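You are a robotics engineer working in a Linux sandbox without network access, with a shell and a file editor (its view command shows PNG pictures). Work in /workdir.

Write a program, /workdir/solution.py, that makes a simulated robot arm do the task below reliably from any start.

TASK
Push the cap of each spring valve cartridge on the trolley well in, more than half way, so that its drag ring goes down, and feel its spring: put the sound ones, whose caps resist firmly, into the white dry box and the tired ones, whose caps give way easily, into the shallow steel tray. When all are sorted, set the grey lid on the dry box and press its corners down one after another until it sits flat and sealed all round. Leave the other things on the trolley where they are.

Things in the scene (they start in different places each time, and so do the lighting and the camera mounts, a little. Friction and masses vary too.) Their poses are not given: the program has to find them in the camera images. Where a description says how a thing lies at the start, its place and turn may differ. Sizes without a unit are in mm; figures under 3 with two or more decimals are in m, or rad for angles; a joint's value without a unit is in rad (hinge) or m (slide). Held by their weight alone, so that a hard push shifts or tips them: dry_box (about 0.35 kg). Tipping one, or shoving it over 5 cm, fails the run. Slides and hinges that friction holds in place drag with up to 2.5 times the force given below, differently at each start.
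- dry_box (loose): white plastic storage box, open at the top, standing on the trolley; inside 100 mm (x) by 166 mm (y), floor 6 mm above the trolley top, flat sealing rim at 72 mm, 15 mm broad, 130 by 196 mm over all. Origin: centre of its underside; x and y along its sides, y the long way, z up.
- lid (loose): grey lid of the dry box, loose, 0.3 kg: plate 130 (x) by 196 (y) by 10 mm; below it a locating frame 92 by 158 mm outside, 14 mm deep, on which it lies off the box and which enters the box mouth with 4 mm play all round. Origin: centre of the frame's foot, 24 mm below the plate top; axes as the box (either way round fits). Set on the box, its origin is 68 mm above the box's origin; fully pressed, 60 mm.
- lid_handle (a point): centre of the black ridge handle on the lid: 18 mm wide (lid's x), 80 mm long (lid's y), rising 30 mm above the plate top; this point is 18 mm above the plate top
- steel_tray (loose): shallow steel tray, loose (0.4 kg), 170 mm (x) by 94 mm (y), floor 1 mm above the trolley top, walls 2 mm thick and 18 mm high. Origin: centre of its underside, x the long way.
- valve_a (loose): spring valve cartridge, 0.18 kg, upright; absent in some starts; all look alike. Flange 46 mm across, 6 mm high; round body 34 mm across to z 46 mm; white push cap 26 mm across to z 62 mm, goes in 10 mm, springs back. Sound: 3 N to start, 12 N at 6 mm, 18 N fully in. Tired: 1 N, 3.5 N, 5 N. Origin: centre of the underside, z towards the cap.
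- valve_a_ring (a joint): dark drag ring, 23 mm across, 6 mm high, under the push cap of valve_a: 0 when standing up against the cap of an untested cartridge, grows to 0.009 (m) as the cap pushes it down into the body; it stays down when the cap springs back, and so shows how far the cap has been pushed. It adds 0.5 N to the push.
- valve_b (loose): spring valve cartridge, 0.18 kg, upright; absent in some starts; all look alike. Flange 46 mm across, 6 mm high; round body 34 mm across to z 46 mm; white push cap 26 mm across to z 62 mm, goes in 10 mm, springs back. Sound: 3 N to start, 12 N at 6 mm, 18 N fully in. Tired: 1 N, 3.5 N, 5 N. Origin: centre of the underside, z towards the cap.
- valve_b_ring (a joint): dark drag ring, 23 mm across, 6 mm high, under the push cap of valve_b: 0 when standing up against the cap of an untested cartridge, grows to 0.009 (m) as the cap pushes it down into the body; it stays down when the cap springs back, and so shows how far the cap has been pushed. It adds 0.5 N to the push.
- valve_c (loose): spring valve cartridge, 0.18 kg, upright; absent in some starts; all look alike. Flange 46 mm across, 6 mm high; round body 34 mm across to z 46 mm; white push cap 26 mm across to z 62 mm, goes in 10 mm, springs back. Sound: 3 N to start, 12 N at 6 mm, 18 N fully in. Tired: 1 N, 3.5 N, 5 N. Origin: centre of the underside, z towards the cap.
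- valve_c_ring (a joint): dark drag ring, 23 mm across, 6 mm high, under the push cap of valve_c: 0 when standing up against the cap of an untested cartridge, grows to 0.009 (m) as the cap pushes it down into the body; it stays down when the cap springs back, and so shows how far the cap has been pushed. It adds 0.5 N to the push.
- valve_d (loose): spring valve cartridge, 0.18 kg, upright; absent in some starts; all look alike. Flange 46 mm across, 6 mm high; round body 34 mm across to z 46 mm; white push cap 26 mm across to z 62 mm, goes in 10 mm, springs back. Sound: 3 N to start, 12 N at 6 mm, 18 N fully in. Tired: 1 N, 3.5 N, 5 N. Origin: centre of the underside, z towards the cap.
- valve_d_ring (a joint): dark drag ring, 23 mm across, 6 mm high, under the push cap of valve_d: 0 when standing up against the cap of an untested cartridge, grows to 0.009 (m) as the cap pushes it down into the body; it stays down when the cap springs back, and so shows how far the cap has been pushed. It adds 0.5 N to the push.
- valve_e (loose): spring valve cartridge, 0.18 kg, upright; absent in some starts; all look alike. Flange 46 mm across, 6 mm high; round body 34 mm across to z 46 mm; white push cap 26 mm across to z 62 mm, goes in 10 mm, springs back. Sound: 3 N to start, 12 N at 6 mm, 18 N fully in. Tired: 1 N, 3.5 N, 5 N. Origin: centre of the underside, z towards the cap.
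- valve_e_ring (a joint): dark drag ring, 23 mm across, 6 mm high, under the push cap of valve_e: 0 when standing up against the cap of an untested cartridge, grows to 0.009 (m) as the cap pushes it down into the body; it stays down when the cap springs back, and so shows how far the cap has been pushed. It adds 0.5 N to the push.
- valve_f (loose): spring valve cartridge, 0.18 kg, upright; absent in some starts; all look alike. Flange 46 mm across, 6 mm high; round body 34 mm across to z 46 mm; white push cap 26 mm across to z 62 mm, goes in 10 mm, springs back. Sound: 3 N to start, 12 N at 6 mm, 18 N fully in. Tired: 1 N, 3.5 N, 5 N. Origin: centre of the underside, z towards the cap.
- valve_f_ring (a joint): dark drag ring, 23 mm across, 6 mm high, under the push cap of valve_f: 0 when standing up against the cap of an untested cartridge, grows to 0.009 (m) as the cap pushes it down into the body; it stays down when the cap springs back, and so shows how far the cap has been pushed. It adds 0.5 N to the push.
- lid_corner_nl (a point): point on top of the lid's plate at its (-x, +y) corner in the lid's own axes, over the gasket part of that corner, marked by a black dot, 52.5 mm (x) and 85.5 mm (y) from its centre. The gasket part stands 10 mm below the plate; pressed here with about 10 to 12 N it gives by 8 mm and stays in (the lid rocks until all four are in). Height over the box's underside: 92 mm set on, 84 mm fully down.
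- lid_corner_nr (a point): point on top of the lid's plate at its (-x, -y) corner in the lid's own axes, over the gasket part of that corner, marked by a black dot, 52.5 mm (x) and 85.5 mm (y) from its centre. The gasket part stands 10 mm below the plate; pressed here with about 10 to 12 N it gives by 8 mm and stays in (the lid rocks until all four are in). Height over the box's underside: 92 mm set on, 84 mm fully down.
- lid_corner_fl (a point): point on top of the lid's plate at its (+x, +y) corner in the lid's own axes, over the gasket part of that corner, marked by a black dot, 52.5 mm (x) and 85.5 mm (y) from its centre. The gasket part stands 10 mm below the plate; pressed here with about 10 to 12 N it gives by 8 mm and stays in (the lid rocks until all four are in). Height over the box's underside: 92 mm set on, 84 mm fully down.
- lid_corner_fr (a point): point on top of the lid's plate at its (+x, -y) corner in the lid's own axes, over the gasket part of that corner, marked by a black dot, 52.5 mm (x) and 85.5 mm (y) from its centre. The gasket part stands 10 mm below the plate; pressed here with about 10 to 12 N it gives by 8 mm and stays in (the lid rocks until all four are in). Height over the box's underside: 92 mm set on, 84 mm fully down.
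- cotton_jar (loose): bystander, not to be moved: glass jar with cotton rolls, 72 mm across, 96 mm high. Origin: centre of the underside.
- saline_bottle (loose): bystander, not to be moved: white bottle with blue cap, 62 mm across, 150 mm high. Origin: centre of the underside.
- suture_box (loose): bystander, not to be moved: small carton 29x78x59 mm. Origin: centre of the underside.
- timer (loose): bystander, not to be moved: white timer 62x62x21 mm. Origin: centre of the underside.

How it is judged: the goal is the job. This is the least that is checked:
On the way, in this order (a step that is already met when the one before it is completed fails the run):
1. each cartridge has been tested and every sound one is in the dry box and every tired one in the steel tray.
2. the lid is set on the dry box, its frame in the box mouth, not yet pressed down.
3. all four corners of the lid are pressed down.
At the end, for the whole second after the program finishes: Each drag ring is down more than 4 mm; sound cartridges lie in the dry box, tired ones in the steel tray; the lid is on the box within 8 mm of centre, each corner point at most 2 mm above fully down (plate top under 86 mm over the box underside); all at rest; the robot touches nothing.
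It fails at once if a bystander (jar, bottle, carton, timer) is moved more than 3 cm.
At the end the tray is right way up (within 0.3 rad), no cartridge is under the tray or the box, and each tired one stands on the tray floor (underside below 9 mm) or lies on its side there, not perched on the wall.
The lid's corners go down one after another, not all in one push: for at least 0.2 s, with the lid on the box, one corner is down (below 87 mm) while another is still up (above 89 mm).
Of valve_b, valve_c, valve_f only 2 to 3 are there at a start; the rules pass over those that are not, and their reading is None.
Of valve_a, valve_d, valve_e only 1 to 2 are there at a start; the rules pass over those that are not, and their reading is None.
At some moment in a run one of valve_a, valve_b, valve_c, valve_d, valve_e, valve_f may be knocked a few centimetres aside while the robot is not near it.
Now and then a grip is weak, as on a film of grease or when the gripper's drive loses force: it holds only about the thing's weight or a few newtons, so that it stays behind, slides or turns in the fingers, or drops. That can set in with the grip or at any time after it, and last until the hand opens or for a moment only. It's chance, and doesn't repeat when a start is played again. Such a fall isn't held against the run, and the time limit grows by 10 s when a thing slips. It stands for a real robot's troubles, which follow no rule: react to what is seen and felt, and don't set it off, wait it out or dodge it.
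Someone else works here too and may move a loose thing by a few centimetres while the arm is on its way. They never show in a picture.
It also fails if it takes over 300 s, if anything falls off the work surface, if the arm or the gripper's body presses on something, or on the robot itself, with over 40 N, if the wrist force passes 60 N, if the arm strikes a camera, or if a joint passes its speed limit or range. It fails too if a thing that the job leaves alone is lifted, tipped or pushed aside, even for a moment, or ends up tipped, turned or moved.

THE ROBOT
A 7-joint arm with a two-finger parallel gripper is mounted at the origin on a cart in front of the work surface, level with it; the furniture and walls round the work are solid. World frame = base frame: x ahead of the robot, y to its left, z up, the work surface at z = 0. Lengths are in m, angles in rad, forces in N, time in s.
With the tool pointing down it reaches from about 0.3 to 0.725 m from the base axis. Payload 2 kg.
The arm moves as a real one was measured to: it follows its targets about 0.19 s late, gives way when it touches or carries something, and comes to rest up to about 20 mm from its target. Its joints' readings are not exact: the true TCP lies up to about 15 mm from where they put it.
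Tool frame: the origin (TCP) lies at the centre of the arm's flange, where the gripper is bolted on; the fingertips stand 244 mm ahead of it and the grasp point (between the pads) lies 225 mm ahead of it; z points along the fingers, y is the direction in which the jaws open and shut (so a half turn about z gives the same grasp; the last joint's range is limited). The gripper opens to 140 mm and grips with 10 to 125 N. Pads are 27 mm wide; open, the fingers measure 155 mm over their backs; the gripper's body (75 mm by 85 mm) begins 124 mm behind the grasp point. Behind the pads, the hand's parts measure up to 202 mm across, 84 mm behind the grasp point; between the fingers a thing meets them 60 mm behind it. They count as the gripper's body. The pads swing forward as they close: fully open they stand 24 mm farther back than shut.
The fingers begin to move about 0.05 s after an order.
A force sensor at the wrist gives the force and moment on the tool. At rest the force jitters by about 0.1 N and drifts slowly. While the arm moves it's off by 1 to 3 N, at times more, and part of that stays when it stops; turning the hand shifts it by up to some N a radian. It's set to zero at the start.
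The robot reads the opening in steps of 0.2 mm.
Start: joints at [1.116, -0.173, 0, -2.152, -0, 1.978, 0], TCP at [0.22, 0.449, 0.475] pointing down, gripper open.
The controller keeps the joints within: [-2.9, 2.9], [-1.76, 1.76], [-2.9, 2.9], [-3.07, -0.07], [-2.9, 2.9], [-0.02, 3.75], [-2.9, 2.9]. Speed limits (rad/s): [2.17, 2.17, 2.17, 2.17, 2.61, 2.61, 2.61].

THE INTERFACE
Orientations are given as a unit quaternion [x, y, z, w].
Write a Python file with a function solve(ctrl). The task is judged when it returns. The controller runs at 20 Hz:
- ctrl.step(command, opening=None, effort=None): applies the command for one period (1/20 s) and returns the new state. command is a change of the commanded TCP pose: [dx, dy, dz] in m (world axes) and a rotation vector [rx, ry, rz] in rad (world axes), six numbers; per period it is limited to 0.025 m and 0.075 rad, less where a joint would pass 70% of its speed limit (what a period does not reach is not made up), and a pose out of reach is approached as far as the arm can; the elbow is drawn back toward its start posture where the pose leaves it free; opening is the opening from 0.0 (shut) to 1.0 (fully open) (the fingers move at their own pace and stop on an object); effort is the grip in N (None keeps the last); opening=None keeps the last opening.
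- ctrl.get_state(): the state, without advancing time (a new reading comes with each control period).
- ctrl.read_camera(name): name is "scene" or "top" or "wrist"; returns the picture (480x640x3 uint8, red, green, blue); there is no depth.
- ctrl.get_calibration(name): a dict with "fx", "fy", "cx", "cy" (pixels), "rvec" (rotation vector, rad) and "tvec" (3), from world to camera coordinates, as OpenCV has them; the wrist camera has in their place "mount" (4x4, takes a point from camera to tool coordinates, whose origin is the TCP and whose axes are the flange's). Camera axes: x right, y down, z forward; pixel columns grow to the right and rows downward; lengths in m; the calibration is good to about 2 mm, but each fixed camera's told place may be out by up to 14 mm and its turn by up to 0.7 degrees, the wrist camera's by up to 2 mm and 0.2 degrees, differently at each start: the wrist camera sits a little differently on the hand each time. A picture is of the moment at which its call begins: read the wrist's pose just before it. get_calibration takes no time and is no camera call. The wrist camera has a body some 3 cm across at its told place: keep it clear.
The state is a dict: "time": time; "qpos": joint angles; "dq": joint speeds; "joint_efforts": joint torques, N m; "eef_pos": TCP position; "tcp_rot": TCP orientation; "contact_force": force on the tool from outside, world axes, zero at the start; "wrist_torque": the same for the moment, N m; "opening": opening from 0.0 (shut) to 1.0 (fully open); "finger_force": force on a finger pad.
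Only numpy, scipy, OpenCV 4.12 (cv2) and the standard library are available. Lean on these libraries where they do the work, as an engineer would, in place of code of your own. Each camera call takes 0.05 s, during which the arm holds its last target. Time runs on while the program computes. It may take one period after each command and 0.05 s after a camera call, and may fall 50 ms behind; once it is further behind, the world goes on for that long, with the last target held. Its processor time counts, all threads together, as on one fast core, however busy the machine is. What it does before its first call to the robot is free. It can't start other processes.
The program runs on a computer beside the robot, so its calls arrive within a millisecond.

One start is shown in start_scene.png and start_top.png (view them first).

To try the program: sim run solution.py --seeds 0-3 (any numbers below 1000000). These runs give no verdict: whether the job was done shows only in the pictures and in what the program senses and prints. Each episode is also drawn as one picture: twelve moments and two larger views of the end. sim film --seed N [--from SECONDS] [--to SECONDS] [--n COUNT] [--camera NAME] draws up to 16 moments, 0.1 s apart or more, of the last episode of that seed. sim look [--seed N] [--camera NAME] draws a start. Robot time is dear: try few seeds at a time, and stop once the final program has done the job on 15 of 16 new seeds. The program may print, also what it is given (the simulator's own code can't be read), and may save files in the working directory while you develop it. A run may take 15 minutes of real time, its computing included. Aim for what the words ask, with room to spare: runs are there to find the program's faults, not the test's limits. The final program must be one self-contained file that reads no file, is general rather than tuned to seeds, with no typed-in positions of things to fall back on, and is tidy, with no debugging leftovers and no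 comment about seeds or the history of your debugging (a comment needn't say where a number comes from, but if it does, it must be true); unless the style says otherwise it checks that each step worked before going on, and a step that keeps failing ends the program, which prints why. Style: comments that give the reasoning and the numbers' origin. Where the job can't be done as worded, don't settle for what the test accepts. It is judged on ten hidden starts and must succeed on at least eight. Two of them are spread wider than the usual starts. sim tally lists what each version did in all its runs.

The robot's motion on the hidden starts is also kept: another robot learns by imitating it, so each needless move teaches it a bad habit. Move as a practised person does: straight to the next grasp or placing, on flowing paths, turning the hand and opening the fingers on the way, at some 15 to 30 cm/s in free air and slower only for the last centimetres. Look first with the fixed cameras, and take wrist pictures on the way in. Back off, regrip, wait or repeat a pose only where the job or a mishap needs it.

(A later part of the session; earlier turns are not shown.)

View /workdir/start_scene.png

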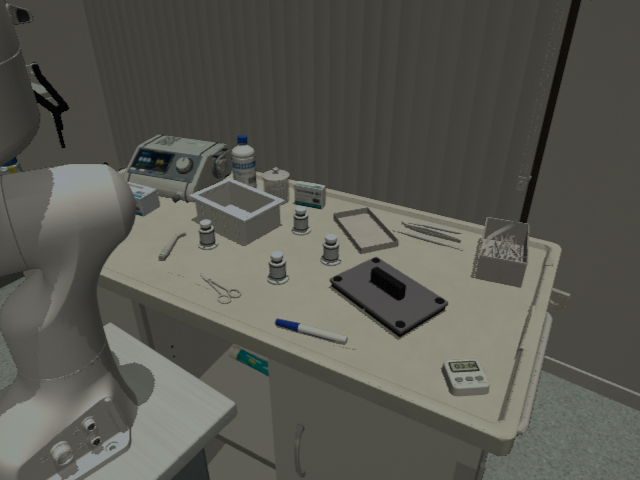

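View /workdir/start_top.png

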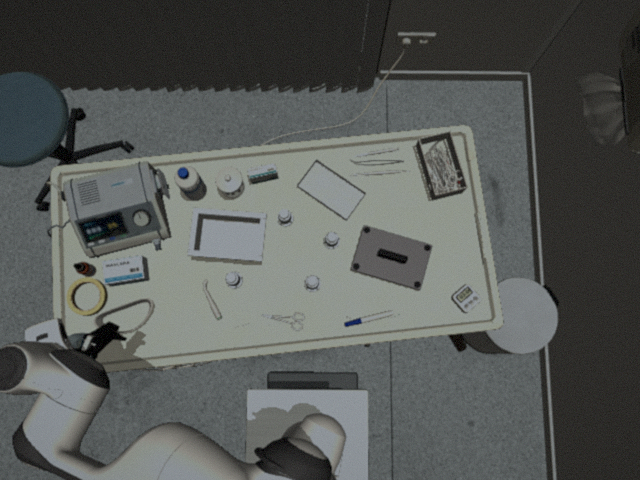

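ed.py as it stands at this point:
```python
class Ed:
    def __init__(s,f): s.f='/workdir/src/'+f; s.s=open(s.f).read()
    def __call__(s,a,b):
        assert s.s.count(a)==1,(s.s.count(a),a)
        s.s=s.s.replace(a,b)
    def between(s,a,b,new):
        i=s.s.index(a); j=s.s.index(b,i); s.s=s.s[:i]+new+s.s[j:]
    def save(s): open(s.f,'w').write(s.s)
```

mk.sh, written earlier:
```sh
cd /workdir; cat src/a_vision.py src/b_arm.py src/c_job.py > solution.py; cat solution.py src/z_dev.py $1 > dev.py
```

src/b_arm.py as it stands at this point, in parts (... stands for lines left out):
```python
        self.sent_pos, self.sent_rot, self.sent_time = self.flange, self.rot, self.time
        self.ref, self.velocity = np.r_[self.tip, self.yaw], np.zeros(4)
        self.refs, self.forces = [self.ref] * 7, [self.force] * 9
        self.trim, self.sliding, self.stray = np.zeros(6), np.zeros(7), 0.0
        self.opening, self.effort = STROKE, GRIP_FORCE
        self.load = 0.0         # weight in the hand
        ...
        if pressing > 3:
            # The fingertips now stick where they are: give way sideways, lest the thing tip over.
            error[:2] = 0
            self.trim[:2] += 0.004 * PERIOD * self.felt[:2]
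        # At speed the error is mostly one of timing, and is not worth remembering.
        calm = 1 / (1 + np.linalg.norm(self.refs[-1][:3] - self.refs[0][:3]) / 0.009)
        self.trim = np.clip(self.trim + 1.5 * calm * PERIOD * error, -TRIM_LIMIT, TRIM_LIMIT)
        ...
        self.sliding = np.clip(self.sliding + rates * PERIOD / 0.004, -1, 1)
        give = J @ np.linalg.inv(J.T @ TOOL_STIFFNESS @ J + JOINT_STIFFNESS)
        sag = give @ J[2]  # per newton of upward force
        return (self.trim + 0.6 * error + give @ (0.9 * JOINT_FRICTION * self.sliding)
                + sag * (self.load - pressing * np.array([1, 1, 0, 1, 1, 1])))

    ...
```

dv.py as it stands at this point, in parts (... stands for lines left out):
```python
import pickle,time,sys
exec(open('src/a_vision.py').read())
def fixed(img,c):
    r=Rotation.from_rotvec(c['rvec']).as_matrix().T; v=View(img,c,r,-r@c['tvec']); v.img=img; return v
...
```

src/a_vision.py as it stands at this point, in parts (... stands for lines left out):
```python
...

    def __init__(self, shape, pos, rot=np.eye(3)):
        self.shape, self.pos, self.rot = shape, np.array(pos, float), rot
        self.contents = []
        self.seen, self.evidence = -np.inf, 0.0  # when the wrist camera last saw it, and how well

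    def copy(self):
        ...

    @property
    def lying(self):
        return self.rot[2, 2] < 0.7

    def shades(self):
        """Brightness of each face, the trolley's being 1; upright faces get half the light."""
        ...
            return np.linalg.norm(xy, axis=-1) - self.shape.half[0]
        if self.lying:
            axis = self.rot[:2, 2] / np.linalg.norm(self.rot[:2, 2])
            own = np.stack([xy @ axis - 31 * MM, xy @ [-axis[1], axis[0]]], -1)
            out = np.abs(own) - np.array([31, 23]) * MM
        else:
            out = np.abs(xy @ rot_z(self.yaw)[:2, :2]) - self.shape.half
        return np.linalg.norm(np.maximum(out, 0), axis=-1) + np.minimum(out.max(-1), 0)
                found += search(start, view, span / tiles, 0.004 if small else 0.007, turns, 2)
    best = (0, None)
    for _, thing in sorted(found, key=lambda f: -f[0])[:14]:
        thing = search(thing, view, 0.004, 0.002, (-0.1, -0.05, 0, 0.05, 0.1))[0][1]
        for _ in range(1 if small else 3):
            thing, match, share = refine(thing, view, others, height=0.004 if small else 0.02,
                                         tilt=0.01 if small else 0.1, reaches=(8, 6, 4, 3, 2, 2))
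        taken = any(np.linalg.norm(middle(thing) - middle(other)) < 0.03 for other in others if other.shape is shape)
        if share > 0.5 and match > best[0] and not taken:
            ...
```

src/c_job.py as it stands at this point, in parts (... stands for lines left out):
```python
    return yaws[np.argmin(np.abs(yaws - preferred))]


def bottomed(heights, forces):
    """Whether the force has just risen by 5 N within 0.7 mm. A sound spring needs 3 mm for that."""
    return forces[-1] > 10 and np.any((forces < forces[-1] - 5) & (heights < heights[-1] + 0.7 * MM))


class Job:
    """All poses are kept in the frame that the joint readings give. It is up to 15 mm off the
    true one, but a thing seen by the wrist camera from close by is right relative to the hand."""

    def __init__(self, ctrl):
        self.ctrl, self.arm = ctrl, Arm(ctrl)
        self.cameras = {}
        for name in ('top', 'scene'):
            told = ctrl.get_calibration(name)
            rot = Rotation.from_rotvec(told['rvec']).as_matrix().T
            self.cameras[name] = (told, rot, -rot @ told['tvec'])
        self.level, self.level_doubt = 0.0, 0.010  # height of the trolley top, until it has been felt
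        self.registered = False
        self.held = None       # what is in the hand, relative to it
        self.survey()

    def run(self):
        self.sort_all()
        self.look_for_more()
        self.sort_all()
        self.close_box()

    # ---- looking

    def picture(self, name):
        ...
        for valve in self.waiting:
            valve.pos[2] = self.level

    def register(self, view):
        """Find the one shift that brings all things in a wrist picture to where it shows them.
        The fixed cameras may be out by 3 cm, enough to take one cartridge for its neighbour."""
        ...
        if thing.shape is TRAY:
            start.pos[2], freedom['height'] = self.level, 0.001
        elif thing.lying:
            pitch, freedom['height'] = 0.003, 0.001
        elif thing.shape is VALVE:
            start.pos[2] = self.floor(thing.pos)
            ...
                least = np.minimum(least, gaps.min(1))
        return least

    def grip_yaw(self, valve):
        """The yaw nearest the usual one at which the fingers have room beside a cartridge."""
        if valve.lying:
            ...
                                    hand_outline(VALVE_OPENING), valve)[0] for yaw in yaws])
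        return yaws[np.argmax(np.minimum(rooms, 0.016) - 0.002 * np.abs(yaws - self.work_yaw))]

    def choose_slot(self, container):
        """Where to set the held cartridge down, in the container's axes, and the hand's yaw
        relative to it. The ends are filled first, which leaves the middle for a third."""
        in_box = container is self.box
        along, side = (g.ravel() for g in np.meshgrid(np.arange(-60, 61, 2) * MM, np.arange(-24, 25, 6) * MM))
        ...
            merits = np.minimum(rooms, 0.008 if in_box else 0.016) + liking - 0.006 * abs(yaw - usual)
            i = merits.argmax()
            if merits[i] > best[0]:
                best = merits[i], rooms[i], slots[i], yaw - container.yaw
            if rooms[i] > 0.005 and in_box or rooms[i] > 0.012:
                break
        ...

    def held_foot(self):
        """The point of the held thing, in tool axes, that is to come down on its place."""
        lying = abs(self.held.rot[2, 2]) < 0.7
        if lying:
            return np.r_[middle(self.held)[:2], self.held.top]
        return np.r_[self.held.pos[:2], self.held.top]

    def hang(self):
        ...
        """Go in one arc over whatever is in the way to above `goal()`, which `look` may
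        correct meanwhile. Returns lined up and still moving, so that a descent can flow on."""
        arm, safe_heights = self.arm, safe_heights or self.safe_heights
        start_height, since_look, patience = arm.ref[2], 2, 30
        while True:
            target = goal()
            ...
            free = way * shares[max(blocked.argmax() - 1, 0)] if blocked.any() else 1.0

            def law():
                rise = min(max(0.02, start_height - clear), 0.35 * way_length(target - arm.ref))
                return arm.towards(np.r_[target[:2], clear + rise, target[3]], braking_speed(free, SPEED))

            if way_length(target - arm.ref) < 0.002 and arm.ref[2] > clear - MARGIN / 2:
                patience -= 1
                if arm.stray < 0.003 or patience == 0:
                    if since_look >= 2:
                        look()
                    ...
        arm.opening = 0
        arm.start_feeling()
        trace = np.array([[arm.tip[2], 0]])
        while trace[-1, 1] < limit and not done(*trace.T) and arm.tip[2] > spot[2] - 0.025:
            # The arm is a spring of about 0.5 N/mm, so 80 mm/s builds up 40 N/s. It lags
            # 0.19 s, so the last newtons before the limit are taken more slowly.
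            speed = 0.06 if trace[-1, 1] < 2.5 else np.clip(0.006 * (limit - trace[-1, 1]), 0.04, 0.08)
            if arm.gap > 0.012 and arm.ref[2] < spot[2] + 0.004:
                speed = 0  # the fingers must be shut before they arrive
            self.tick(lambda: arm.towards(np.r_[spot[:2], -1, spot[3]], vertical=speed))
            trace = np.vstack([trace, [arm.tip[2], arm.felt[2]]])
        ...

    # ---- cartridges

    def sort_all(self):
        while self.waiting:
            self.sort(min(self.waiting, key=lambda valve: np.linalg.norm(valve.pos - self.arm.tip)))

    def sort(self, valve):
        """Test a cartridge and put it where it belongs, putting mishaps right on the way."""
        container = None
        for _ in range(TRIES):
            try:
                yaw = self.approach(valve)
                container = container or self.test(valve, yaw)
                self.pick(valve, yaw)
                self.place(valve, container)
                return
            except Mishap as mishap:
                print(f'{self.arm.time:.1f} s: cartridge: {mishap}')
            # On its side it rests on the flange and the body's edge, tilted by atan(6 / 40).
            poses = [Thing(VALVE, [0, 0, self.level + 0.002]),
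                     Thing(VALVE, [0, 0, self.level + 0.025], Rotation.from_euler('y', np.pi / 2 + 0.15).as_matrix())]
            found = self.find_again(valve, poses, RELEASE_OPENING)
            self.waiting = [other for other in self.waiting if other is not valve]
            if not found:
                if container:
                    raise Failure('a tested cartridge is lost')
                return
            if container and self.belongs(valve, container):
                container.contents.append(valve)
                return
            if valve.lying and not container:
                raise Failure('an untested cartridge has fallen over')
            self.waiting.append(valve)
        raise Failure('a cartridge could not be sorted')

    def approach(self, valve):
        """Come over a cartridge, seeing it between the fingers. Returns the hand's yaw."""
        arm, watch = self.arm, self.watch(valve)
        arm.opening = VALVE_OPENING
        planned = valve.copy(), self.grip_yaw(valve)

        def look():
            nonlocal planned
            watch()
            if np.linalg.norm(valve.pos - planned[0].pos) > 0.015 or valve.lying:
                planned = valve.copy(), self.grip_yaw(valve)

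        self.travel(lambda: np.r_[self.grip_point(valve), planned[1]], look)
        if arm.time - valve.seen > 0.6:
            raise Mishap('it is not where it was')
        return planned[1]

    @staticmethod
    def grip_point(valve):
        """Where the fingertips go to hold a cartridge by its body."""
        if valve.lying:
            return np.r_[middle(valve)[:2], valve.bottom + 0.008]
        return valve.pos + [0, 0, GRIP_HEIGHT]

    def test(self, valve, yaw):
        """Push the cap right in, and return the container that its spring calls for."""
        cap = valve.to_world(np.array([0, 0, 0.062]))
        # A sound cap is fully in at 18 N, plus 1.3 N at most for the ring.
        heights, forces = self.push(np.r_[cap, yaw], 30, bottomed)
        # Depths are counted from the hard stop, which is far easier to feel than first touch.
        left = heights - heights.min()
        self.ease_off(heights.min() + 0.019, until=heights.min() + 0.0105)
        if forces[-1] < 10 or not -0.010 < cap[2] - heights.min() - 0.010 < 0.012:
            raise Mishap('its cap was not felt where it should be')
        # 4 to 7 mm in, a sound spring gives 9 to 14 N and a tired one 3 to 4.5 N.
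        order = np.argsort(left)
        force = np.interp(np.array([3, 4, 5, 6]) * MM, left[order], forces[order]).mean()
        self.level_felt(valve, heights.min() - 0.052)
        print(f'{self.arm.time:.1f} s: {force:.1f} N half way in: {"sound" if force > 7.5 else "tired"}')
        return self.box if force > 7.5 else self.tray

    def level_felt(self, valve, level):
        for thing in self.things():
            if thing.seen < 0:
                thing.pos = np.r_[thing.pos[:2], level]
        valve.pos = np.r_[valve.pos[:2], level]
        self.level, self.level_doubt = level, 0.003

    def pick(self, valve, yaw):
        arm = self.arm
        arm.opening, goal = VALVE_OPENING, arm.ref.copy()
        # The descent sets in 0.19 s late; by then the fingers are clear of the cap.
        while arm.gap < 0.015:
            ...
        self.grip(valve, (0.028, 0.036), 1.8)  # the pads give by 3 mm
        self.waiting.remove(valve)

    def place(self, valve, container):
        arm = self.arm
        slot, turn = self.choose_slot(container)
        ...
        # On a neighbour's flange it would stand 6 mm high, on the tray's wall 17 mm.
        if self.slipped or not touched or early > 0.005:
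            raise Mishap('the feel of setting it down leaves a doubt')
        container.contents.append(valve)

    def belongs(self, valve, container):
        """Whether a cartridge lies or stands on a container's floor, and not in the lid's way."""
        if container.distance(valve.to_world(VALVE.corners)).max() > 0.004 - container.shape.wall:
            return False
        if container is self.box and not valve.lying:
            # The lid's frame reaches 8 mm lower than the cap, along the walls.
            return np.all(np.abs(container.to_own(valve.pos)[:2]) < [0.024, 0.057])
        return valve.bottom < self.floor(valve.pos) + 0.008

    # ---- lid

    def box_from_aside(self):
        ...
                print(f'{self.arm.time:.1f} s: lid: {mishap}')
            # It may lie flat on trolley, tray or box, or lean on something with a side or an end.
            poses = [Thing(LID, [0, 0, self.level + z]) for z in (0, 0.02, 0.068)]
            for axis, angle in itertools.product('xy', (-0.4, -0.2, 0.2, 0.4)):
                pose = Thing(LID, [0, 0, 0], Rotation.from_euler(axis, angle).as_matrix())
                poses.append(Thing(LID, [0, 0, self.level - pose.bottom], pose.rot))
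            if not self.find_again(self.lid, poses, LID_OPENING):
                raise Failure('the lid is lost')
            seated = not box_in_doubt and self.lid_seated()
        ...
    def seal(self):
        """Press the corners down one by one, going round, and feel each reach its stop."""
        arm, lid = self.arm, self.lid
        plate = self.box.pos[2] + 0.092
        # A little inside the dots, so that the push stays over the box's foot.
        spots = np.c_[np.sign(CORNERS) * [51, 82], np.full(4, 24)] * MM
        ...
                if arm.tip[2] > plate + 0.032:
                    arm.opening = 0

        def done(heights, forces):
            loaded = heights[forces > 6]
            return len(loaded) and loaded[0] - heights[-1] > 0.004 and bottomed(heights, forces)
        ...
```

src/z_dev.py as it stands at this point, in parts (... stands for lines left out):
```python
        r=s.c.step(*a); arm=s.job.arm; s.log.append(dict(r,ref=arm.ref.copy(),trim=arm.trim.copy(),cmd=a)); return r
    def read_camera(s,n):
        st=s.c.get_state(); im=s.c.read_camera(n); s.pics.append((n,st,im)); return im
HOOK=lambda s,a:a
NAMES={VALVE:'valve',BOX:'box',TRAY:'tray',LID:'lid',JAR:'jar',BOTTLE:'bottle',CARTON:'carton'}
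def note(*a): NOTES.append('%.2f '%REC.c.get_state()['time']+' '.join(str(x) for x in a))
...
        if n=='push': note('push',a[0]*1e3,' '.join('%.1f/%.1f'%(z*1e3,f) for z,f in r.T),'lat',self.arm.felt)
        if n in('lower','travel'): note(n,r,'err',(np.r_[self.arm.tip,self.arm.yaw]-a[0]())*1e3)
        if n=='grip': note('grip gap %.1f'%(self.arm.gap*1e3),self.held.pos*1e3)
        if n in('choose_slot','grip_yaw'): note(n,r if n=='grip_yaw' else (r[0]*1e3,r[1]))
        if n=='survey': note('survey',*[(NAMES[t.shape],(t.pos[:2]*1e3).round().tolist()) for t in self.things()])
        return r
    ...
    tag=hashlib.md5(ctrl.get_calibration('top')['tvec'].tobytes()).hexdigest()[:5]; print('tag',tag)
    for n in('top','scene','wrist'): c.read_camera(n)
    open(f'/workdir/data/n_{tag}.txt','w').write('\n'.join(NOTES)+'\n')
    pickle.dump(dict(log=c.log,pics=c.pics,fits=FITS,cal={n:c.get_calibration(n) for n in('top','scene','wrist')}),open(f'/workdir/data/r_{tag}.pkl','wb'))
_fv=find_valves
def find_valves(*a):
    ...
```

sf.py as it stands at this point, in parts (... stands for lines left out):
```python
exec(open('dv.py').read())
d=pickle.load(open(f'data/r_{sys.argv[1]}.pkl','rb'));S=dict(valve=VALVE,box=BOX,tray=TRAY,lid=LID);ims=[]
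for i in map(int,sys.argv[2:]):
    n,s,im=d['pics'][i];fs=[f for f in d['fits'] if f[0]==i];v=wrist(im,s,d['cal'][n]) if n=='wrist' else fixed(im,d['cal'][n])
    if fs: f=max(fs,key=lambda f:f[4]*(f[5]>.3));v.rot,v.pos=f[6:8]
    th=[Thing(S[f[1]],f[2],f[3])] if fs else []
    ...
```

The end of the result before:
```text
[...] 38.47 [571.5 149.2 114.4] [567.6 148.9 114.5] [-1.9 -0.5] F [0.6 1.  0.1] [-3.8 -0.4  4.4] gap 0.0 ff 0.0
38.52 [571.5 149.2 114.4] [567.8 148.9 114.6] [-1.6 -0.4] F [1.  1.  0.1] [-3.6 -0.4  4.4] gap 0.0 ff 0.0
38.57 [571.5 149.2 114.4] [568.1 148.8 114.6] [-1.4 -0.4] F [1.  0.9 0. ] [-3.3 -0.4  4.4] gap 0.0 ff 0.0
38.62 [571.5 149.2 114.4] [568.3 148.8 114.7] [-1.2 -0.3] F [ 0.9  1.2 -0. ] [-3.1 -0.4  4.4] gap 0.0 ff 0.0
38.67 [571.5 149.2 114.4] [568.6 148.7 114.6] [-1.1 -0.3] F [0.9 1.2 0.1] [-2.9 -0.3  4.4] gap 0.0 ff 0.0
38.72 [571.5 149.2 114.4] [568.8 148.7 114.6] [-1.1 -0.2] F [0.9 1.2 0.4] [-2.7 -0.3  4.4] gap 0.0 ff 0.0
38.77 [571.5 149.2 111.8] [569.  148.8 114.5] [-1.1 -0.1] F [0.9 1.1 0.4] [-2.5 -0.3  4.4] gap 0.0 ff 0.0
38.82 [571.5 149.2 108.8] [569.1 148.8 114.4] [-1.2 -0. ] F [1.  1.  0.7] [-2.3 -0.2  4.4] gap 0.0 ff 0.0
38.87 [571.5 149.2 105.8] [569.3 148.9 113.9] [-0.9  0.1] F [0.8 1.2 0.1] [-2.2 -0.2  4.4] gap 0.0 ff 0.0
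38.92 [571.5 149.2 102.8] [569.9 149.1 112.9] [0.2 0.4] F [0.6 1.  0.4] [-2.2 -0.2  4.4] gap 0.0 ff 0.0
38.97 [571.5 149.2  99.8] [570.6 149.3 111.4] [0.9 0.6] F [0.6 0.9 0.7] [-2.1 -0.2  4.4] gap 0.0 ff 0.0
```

View /workdir/pics/part_1_3.png

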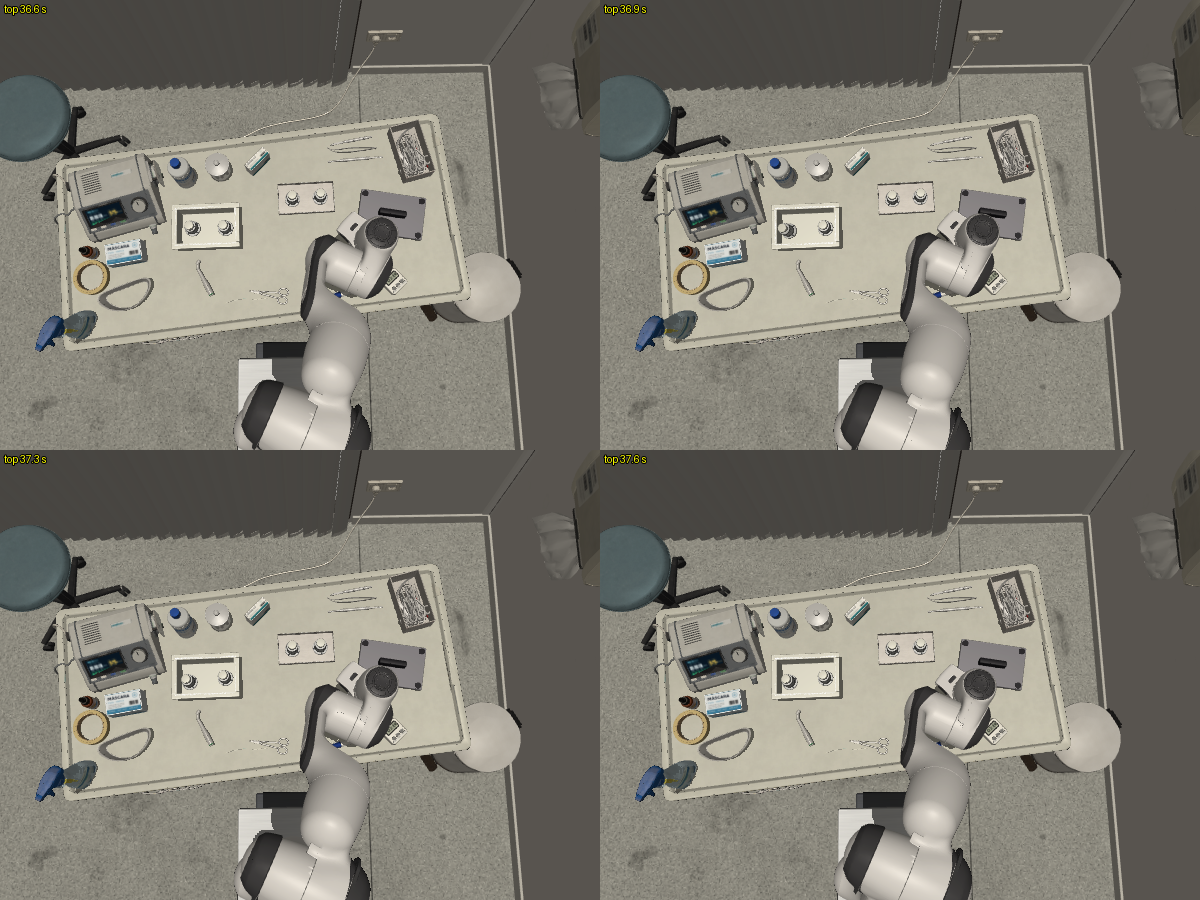

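```bash
cd /workdir; python3 - <<'E'
from ed import Ed
e=Ed('b_arm.py')
e("self.trim, self.sliding, self.stray = np.zeros(6), np.zeros(7), 0.0","self.trim, self.yielded, self.sliding, self.stray = np.zeros(6), np.zeros(6), np.zeros(7), 0.0")
e("            self.trim[:2] += 0.004 * PERIOD * self.felt[:2]\n","            self.yielded[:2] += 0.004 * PERIOD * self.felt[:2]\n        if pressing <= 3 or self.velocity[2] > 0:\n            self.yielded *= 0.7\n")
e("return (self.trim + 0.6","return (self.trim + self.yielded + 0.6")
e.save()
e=Ed('a_vision.py')
e("        self.contents = []\n","        self.contents = []  # of a container\n        self.home = None    # of a tested cartridge: its container\n")
e("        return self.rot[2, 2] < 0.7\n",'''        """For a cartridge: on its side, or leaning on something by over 0.25 rad."""
        return self.shape is VALVE and abs(self.rot[2, 2]) < 0.97
''')
e('''            own = np.stack([xy @ axis - 31 * MM, xy @ [-axis[1], axis[0]]], -1)
            out = np.abs(own) - np.array([31, 23]) * MM
''','''            ends = self.shape.corners @ self.rot[:2].T @ axis
            own = np.stack([xy @ axis - (ends.max() + ends.min()) / 2, xy @ [-axis[1], axis[0]]], -1)
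            out = np.abs(own) - [np.ptp(ends) / 2, self.shape.half[0]]
''')
e("tilt=0.01 if small else 0.1,","tilt=0.1 if thing.lying or not small else 0.01,")
e("        thing = search(thing, view, 0.004, 0.002, (-0.1, -0.05, 0, 0.05, 0.1))[0][1]\n        for _ in range(1 if small else 3):","        thing = search(thing, view, 0.004, 0.002, (0, -0.05, 0.05, -0.1, 0.1))[0][1]\n        for _ in range(2 if small else 3):")
e.save()

e=Ed('c_job.py')
e.between("def bottomed(","class Job",'''def bottomed(heights, forces):
    """Whether the fingertips have met a hard stop: they stand still, under 5 N more than 1 mm
    further up. The stiffest spring here takes over 3 mm to rise by as much."""
    moving = forces[heights > heights[-1] + MM]
    return len(moving) > 0 and heights[-2] - heights[-1] < 0.3 * MM and forces[-1] > max(10, moving[-1] + 5)


def resting(shape, level, axis, angle):
    """A thing turned about an axis, its lowest point at a level."""
    rot = Rotation.from_euler(axis, angle).as_matrix()
    return Thing(shape, [0, 0, level - Thing(shape, [0, 0, 0], rot).bottom], rot)


''')
e('''        self.look_for_more()
        self.sort_all()
        self.close_box()
''','''        self.look_for_more()
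        self.sort_all()
        self.close_box()
        self.check_tray()
''')
e('''    def register(self, view):''','''    def check_contents(self, container):
        """A cartridge may be knocked after it was put down. If the arm leaves the top camera a
        view of the container, update where they stand. Returns those that have visibly changed."""
        if not container.contents:
            return []
        view = self.picture('top')
        shown, match, _ = polish(container, view.tinted() if container is self.tray else view, container.contents)
        if match < 0.3:
            return []
        changed = []
        for valve in container.contents:
            due = valve.relative_to(container).carried_by(shown)
            others = [other.relative_to(container).carried_by(shown) for other in container.contents if other is not valve]
            spots = [(match, thing) for match, thing in spot(due, view, 0.055) if shown.distance(thing.pos) < 0
                     and all(np.linalg.norm(thing.pos - other.pos) > 0.03 for other in others)]
            if not valve.lying and not any(np.linalg.norm(thing.pos - due.pos) < 0.007 for _, thing in spots):
                match, thing = max(spots, key=lambda s: s[0], default=(0, None))
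                if match > 0.6:
                    print(f'{self.arm.time:.1f} s: a sorted cartridge has been knocked aside')
                    valve.move_to(thing.relative_to(shown).carried_by(container))
                changed.append(valve)
        return changed

    def register(self, view):''')
e("pitch, freedom['height'] = 0.003, 0.001","pitch, freedom = 0.003, dict(height=0.001, tilt=0.03)")
e('''        lying = abs(self.held.rot[2, 2]) < 0.7
        if lying:
            return np.r_[middle(self.held)[:2], self.held.top]
        return np.r_[self.held.pos[:2], self.held.top]''','''        return np.r_[(middle(self.held) if self.held.lying else self.held.pos)[:2], self.held.top]''')
e("start_height, since_look, patience = arm.ref[2], 2, 30","start_height, since_look, patience = arm.ref[2], 2, 20\n        arch = min(0.02, 0.06 * way_length(goal() - arm.ref))")
e("rise = min(max(0.02, start_height - clear)","rise = min(max(arch, start_height - clear)")
e("if way_length(target - arm.ref) < 0.002 and","if way_length(target - arm.ref) < 0.003 and")
e("if arm.stray < 0.003 or","if arm.stray < 0.004 or")
e("arm.tip[2] > spot[2] - 0.025:","arm.tip[2] > spot[2] - 0.025 - self.level_doubt:")
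e('''            speed = 0.06 if trace[-1, 1] < 2.5 else np.clip(0.006 * (limit - trace[-1, 1]), 0.04, 0.08)
            if arm.gap > 0.012 and arm.ref[2] < spot[2] + 0.004:
''','''            above = arm.ref[2] - spot[2] - self.level_doubt
            speed = max(0.06, braking_speed(max(above, 0), 0.18))
            if trace[-1, 1] > 2.5:
                speed = np.clip(0.006 * (limit - trace[-1, 1]), 0.04, 0.085)
            if arm.gap > 0.03 and above < 0.002:
''')
e.between("    def sort_all(self)","    @staticmethod",'''    def sort_all(self):
        while self.waiting:
            self.sort(min(self.waiting, key=lambda valve: np.linalg.norm(valve.pos - self.arm.tip)))

    def sort(self, valve):
        """Test a cartridge and put it where it belongs, putting mishaps right on the way."""
        for _ in range(TRIES):
            try:
                yaw = self.approach(valve)
                if not valve.home:
                    self.test(valve, yaw)
                    if self.make_room(valve.home):
                        continue
                self.pick(valve, yaw)
                self.place(valve)
                return
            except Mishap as mishap:
                print(f'{self.arm.time:.1f} s: cartridge: {mishap}')
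            if self.account_for(valve):
                return
        raise Failure('a cartridge could not be sorted')

    def account_for(self, valve):
        """Find a cartridge after a mishap. Returns whether there is no more to be done with it."""
        # On its side it rests on the flange and the body's edge, atan(6 / 40) past the level.
        poses = [resting(VALVE, self.level + 0.002, 'y', angle) for angle in (0, 0.45, 0.9, 1.3, np.pi / 2 + 0.15)]
        found = self.find_again(valve, poses, RELEASE_OPENING)
        for group in (self.waiting, self.box.contents, self.tray.contents):
            if valve in group:
                group.remove(valve)
        if not found:
            if valve.home:
                raise Failure('a tested cartridge is lost')
            print('what the fixed cameras took for a cartridge is not there')
            return True
        if valve.lying and not valve.home:
            raise Failure('an untested cartridge has fallen over')
        done = valve.home is not None and self.belongs(valve)
        (valve.home.contents if done else self.waiting).append(valve)
        return done

    def make_room(self, container):
        """If a knock has left no room for a third cartridge between two, move the one in the
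        way back to the end. Returns whether that was needed."""
        self.check_contents(container)
        if container is self.tray or len(container.contents) != 2:
            return False
        spans = sorted((container.to_own(valve.to_world(VALVE.corners))[:, 1] for valve in container.contents), key=min)
        if max(spans[0].min() + 0.083, spans[1].min() - spans[0].max(), 0.083 - spans[1].max()) > 0.048:
            return False
        valve = min(container.contents, key=lambda valve: abs(container.to_own(middle(valve))[1]))
        container.contents.remove(valve)
        self.waiting.append(valve)
        self.sort(valve)
        return True

    def check_tray(self):
        """A knock can throw a cartridge against the tray's low wall, or over it."""
        for valve in self.check_contents(self.tray):
            if not self.belongs(valve) or valve.seen == self.last_seen(valve):
                pass

    def approach(self, valve):
        """Come over a cartridge, seeing it between the fingers. Returns the hand's yaw."""
        arm = self.arm
        arm.opening, yaw = VALVE_OPENING, self.grip_yaw(valve)

        def look():
            nonlocal yaw
            if np.linalg.norm(valve.pos[:2] - arm.tip[:2]) < 0.2:
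                view = self.wrist_view()
                self.track(valve, view)
                for other in self.waiting:
                    if other is not valve and self.registered and np.linalg.norm(other.pos - valve.pos) < 0.1:
                        self.track(other, view)
                if valve.lying or self.finger_room(valve, yaw) < 0.009:
                    yaw = self.grip_yaw(valve)

        self.travel(lambda: np.r_[self.grip_point(valve), yaw], look)
        if arm.time - valve.seen > 0.7:
            raise Mishap('it is not where it was')
        return yaw

''')
e.between("    def check_tray(self)","    def approach",'''    def check_tray(self):
        """A knock can throw a cartridge against the tray's low wall, or over it."""
        for valve in self.check_contents(self.tray):
            print('CHANGED')

''')
e.between("    def grip_yaw(","    def choose_slot",'''    def finger_room(self, valve, yaw):
        return self.room(valve.pos[None], valve.pos[2] + GRIP_HEIGHT, yaw, hand_outline(VALVE_OPENING), valve)[0]

    def grip_yaw(self, valve):
        """The yaw nearest the usual one at which the fingers have room beside a cartridge."""
        if valve.lying:
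            return nearest_yaw(np.arctan2(valve.rot[1, 2], valve.rot[0, 2]), self.work_yaw, valve.pos)
        yaws = usable_yaws(self.work_yaw + np.arange(-8, 9) * np.pi / 16, valve.pos)
        rooms = np.array([self.finger_room(valve, yaw) for yaw in yaws])
        turning = np.abs(yaws - self.work_yaw) + 0.5 * np.abs(yaws - self.arm.yaw)
        return yaws[np.argmax(np.minimum(rooms, 0.016) - 0.002 * turning)]

''')
e("return np.r_[middle(valve)[:2], valve.bottom + 0.008]","return np.r_[middle(valve)[:2], max(middle(valve)[2] - 0.012, valve.bottom + 0.007)]")
e.between("    def test(self","    def level_felt",'''    def test(self, valve, yaw):
        """Push the cap right in, and choose the container that its spring calls for."""
        cap = valve.to_world(np.array([0, 0, 0.062]))
        # A sound cap is fully in at 18 N, plus 1.3 N at most for the ring.
        heights, forces = self.push(np.r_[cap, yaw], 30, bottomed)
        stop = heights.min()
        self.ease_off(stop + 0.019, until=stop + 0.0105)
        # Depths are counted back from the hard stop, which is far easier to feel than first touch.
        # 4 to 7 mm in, a sound spring gives 9 to 14 N and a tired one 3 to 4.5 N.
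        order = np.argsort(heights)
        force = np.interp(stop + np.array([3, 4, 5, 6]) * MM, heights[order], forces[order]).mean()
        pushed = cap[2] - stop
        if forces[-1] < 10 or abs(pushed - 0.010) > 0.006 + 1.5 * self.level_doubt or (force < 1.5 and pushed < 0.007):
            raise Mishap('its cap was not felt to go in')
        self.level_felt(valve, stop - 0.052)
        valve.home = self.box if force > 7.5 else self.tray
        print(f'{self.arm.time:.1f} s: {force:.1f} N half way in: {"sound" if force > 7.5 else "tired"}')

''')
e.between("    def place(self","    # ---- lid",'''    def place(self, valve):
        arm, container = self.arm, valve.home
        slot = None

        def goal():
            return self.placing(container.to_world(slot[0]), slot[1] + wrap(container.yaw - slot[2]))

        def look():
            nonlocal slot
            if container.distance(arm.tip) < 0.14:
                view = self.wrist_view()
                self.track(container, view)
                for other in container.contents:
                    before = other.copy()
                    self.track(other, view)
                    if np.linalg.norm(other.pos[:2] - before.pos[:2]) > 0.004:
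                        slot = self.choose_slot(container)

        for attempt in range(3):
            slot = self.choose_slot(container)
            self.travel(goal, look)
            if arm.time - container.seen < 2:
                touched = self.lower(goal, overrun=0.03 if self.slipped else 0.014)
                early = arm.tip[2] - goal()[2]
                if early < 0.03:
                    break
            if attempt == 2:
                raise Failure('the place for a cartridge cannot be reached')
            # Go past the container, so that the load no longer hides any of it from the camera.
            print(f'{arm.time:.1f} s: the place is not as expected; looking again')
            past = container.pos + rot_z(arm.ref[3]) @ [0.11, 0, 0.17]
            self.travel(lambda: np.r_[past, arm.ref[3]], look)
        valve.move_to(self.held.carried_by(arm.hand()))
        self.release(RELEASE_OPENING)
        # On a neighbour's flange it would stand 6 mm high, on the tray's wall 17 mm.
        if self.slipped or valve.lying or not touched or early > 0.006:
            raise Mishap('setting it down did not feel right')
        container.contents.append(valve)

    def belongs(self, valve):
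        """Whether a cartridge lies or stands on its container's floor."""
        container = valve.home
        inside = container.distance(valve.to_world(VALVE.corners)).max() < 0.004 - container.shape.wall
        # Leaning on the box's wall it may reach the lid, whose frame comes down to 60 mm.
        leaning = 0.1 < valve.rot[2, 2] < 0.97
        return inside and not leaning and valve.bottom < self.floor(valve.pos) + 0.008

''')
e("best = merits[i], rooms[i], slots[i], yaw - container.yaw","best = merits[i], rooms[i], slots[i], yaw, container.yaw")
e('''in the container's axes, and the hand's yaw
        relative to it. The ends''','''in the container's axes; the hand's yaw, and
        the container's for which that holds. The ends''')
e("valve.bottom < self.floor(valve.pos)","valve.bottom < self.floor(middle(valve))")
e('''            for axis, angle in itertools.product('xy', (-0.4, -0.2, 0.2, 0.4)):
                pose = Thing(LID, [0, 0, 0], Rotation.from_euler(axis, angle).as_matrix())
                poses.append(Thing(LID, [0, 0, self.level - pose.bottom], pose.rot))
''','''            poses += [resting(LID, self.level, axis, sign * angle)
                      for axis in 'xy' for sign in (1, -1) for angle in (0.2, 0.4, 0.65)]
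''')
e.between("        def done(heights, forces):","def solve",'''        def given(heights, forces):
            loaded = heights[forces > 5.5]
            return len(loaded) > 0 and loaded[0] - heights[-1] > 0.004 and bottomed(heights, forces)

        def press(i):
            self.travel(lambda: np.r_[lid.to_world(spots[i]), arm.ref[3]], look, safe_heights)
            # A gasket part takes up to 2.5 times 12 N, and the fingertips have 4/5 of the lever.
            heights, forces = self.push(np.r_[lid.to_world(spots[i])[:2], plate, arm.ref[3]], 45, given)
            self.ease_off(plate + 0.016, until=heights.min())
            # Fully down is 8 mm under `plate`; with the frame on the rim a corner stays 4 mm over it.
            if forces[-1] < 10 or abs(heights.min() - (plate - 0.007)) > 0.007:
                raise Mishap('a corner does not go down')
            return heights.min()

        order = np.roll(np.arange(4), -np.argmin(lid.to_world(spots) @ [1, -0.1, 0]))
        stops = [press(i) for i in order]
        # All four should stop at one height, but for 2 mm that the rocking lid adds to the first.
        for i, stop in zip(order, stops):
            if stop > min(stops) + 0.004 and press(i) > min(stops) + 0.004:
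                raise Mishap('it does not sit flat')
        print(f'{arm.time:.1f} s: sealed; the corners stopped within {np.ptp(stops) / MM:.1f} mm of one height')
        self.move(np.r_[arm.ref[:2], plate + 0.05, arm.ref[3]])


''')
e("plate = self.box.pos[2] + 0.092","plate = self.box.pos[2] + 0.092  # its top, before it is pressed")
e("        container.contents.append(valve)\n\n    def belongs","        container.contents.append(valve)\n        if container is self.box:\n            self.box_level = valve.bottom - 0.006\n\n    def belongs")
e("plate = self.box.pos[2] + 0.092","plate = (self.level if self.box_level is None else self.box_level) + 0.092")
e("        self.registered = False\n","        self.box_level = None  # and under the box, as felt through a cartridge\n        self.registered = False\n")
e.save()
s=open('src/z_dev.py').read()
s=s.replace("pics=c.pics,","pics=[(n,s,cv2.imencode('.jpg',i,[cv2.IMWRITE_JPEG_QUALITY,96])[1]) for n,s,i in c.pics],").replace("(r[0]*1e3,r[1])","(r[0]*1e3,r[1])")
s=s.replace("job.run()\n","job.run(); AFTER(job)\n").replace("HOOK=lambda","AFTER=lambda j:0\nHOOK=lambda")
s+='''
_spot=spot
def spot(t,v,span):
    r=_spot(t,v,span)
    if span==0.055: note('spot pic',len(REC.pics)-1,[(round(float(m),2),((x.pos-t.pos)[:2]*1e3).round().tolist()) for m,x in r])
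    return r
'''
open('src/z_dev.py','w').write(s)
s=open('sf.py').read().replace("n,s,im=d['pics'][i];","n,s,im=d['pics'][i];im=cv2.imdecode(im,1);");open('sf.py','w').write(s)
E
cat > src/probe.py <<'E'
def AFTER(j):
    note('probe'); out=[]; top=j.box_level+.084
    for c in CORNERS:
        p=j.lid.to_world(np.r_[c,24]*MM); j.move(np.r_[j.arm.ref[:2],top+.05,j.arm.ref[3]]); j.move(np.r_[p[:2],top+.05,j.arm.ref[3]]); j.move(np.r_[p[:2],top+.012,j.arm.ref[3]]); j.pause(.4)
        j.arm.start_feeling()
        while j.arm.felt[2]<2.5: j.tick(lambda:np.array([0,0,-.012,0]))
        z=j.arm.tip[2]
        while j.arm.felt[2]<25: j.tick(lambda:np.array([0,0,-.06,0]))
        out.append((z-top,j.arm.tip[2]-top)); j.ease_off(top+.02,top)
    print('probe touch / at 25N',(np.array(out).T*1e3))
E
sh mk.sh src/probe.py; rm data/n_* data/r_*; sim run dev.py --seeds 5-8
```

```text
seed 5: ran (60.17 s, 0.97 s of it while the program computed)
  peaks (forces smoothed over 0.04 s; joint_speed as a share of its limit): {'wrist_N': 30.98, 'joint_speed': 0.48}
  printed:
    5.1 s: 11.3 N half way in: sound
    11.4 s: 3.4 N half way in: tired
    19.6 s: 12.0 N half way in: sound
    38.5 s: sealed; the corners stopped within 1.8 mm of one height
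    probe touch / at 25N [[ 1.4  1.9  0.8  0.3]
     [ 0.5  1.   0.1 -0.4]]
    tag 695f6
seed 6: ran (125.47 s, 18.02 s of it while the program computed)
  peaks (forces smoothed over 0.04 s; joint_speed as a share of its limit): {'wrist_N': 29.01, 'joint_speed': 0.62}; upsets: ['valve_b knocked at 21.8 s']
  printed:
    4.5 s: 12.0 N half way in: sound
    5.8 s: the grip is weak; gripping harder
    9.1 s: cartridge: setting it down did not feel right
    15.6 s: cartridge: it is not where it was
    19.7 s: cartridge: it is not where it was
    24.1 s: cartridge: the fingers came down on something
    35.1 s: cartridge: the fingers closed to 0 mm
    40.5 s: 3.3 N half way in: tired
    41.9 s: the grip is weak; gripping harder
    45.3 s: cartridge: setting it down did not feel right
    66.6 s: 12.6 N half way in: sound
    74.4 s: 3.9 N half way in: tired
    81.4 s: 11.4 N half way in: sound
    102.4 s: sealed; the corners stopped within 1.8 mm of one height
    probe touch / at 25N [[ 0.6  1.8  0.6 -0.6]
     [-0.5  0.5 -0.5 -1.6]]
    tag b6056
seed 7: ran (78.48 s, 0.97 s of it while the program computed)
  peaks (forces smoothed over 0.04 s; joint_speed as a share of its limit): {'wrist_N': 29.72, 'joint_speed': 0.48}; upsets: ['valve_c knocked at 33.3 s']
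  printed:
    4.0 s: 3.8 N half way in: tired
    10.7 s: 11.8 N half way in: sound
    18.2 s: 3.7 N half way in: tired
    26.2 s: 11.7 N half way in: sound
    34.3 s: 11.4 N half way in: sound
    55.8 s: sealed; the corners stopped within 1.7 mm of one height
    probe touch / at 25N [[ 0.8  1.7  0.4 -0.6]
     [-0.3  0.5 -0.7 -1.4]]
    tag 9aa5b
seed 8: ran (48.98 s, 5.47 s of it while the program computed)
  peaks (forces smoothed over 0.04 s; joint_speed as a share of its limit): {'wrist_N': 28.94, 'joint_speed': 0.56}; upsets: ['valve_b was moved 16 mm at 9.3 s', 'valve_d knocked at 17.2 s']
  printed:
    4.5 s: 12.2 N half way in: sound
    11.1 s: 3.4 N half way in: tired
    12.4 s: the grip is weak; gripping harder
    14.9 s: cartridge: setting it down did not feel right
    28.3 s: the place is not as expected; looking again
    34.0 s: 11.9 N half way in: sound
    40.6 s: 11.1 N half way in: sound
    46.1 s: cartridge: it is not where it was
    STOP an untested cartridge has fallen over
    tag 072f1
seed 5 drawn, picture: /workdir/pics/film_37_5.png
seed 6 drawn, picture: /workdir/pics/film_37_6.png
seed 7 drawn, picture: /workdir/pics/film_37_7.png
seed 8 drawn, picture: /workdir/pics/film_37_8.png
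4 run
```

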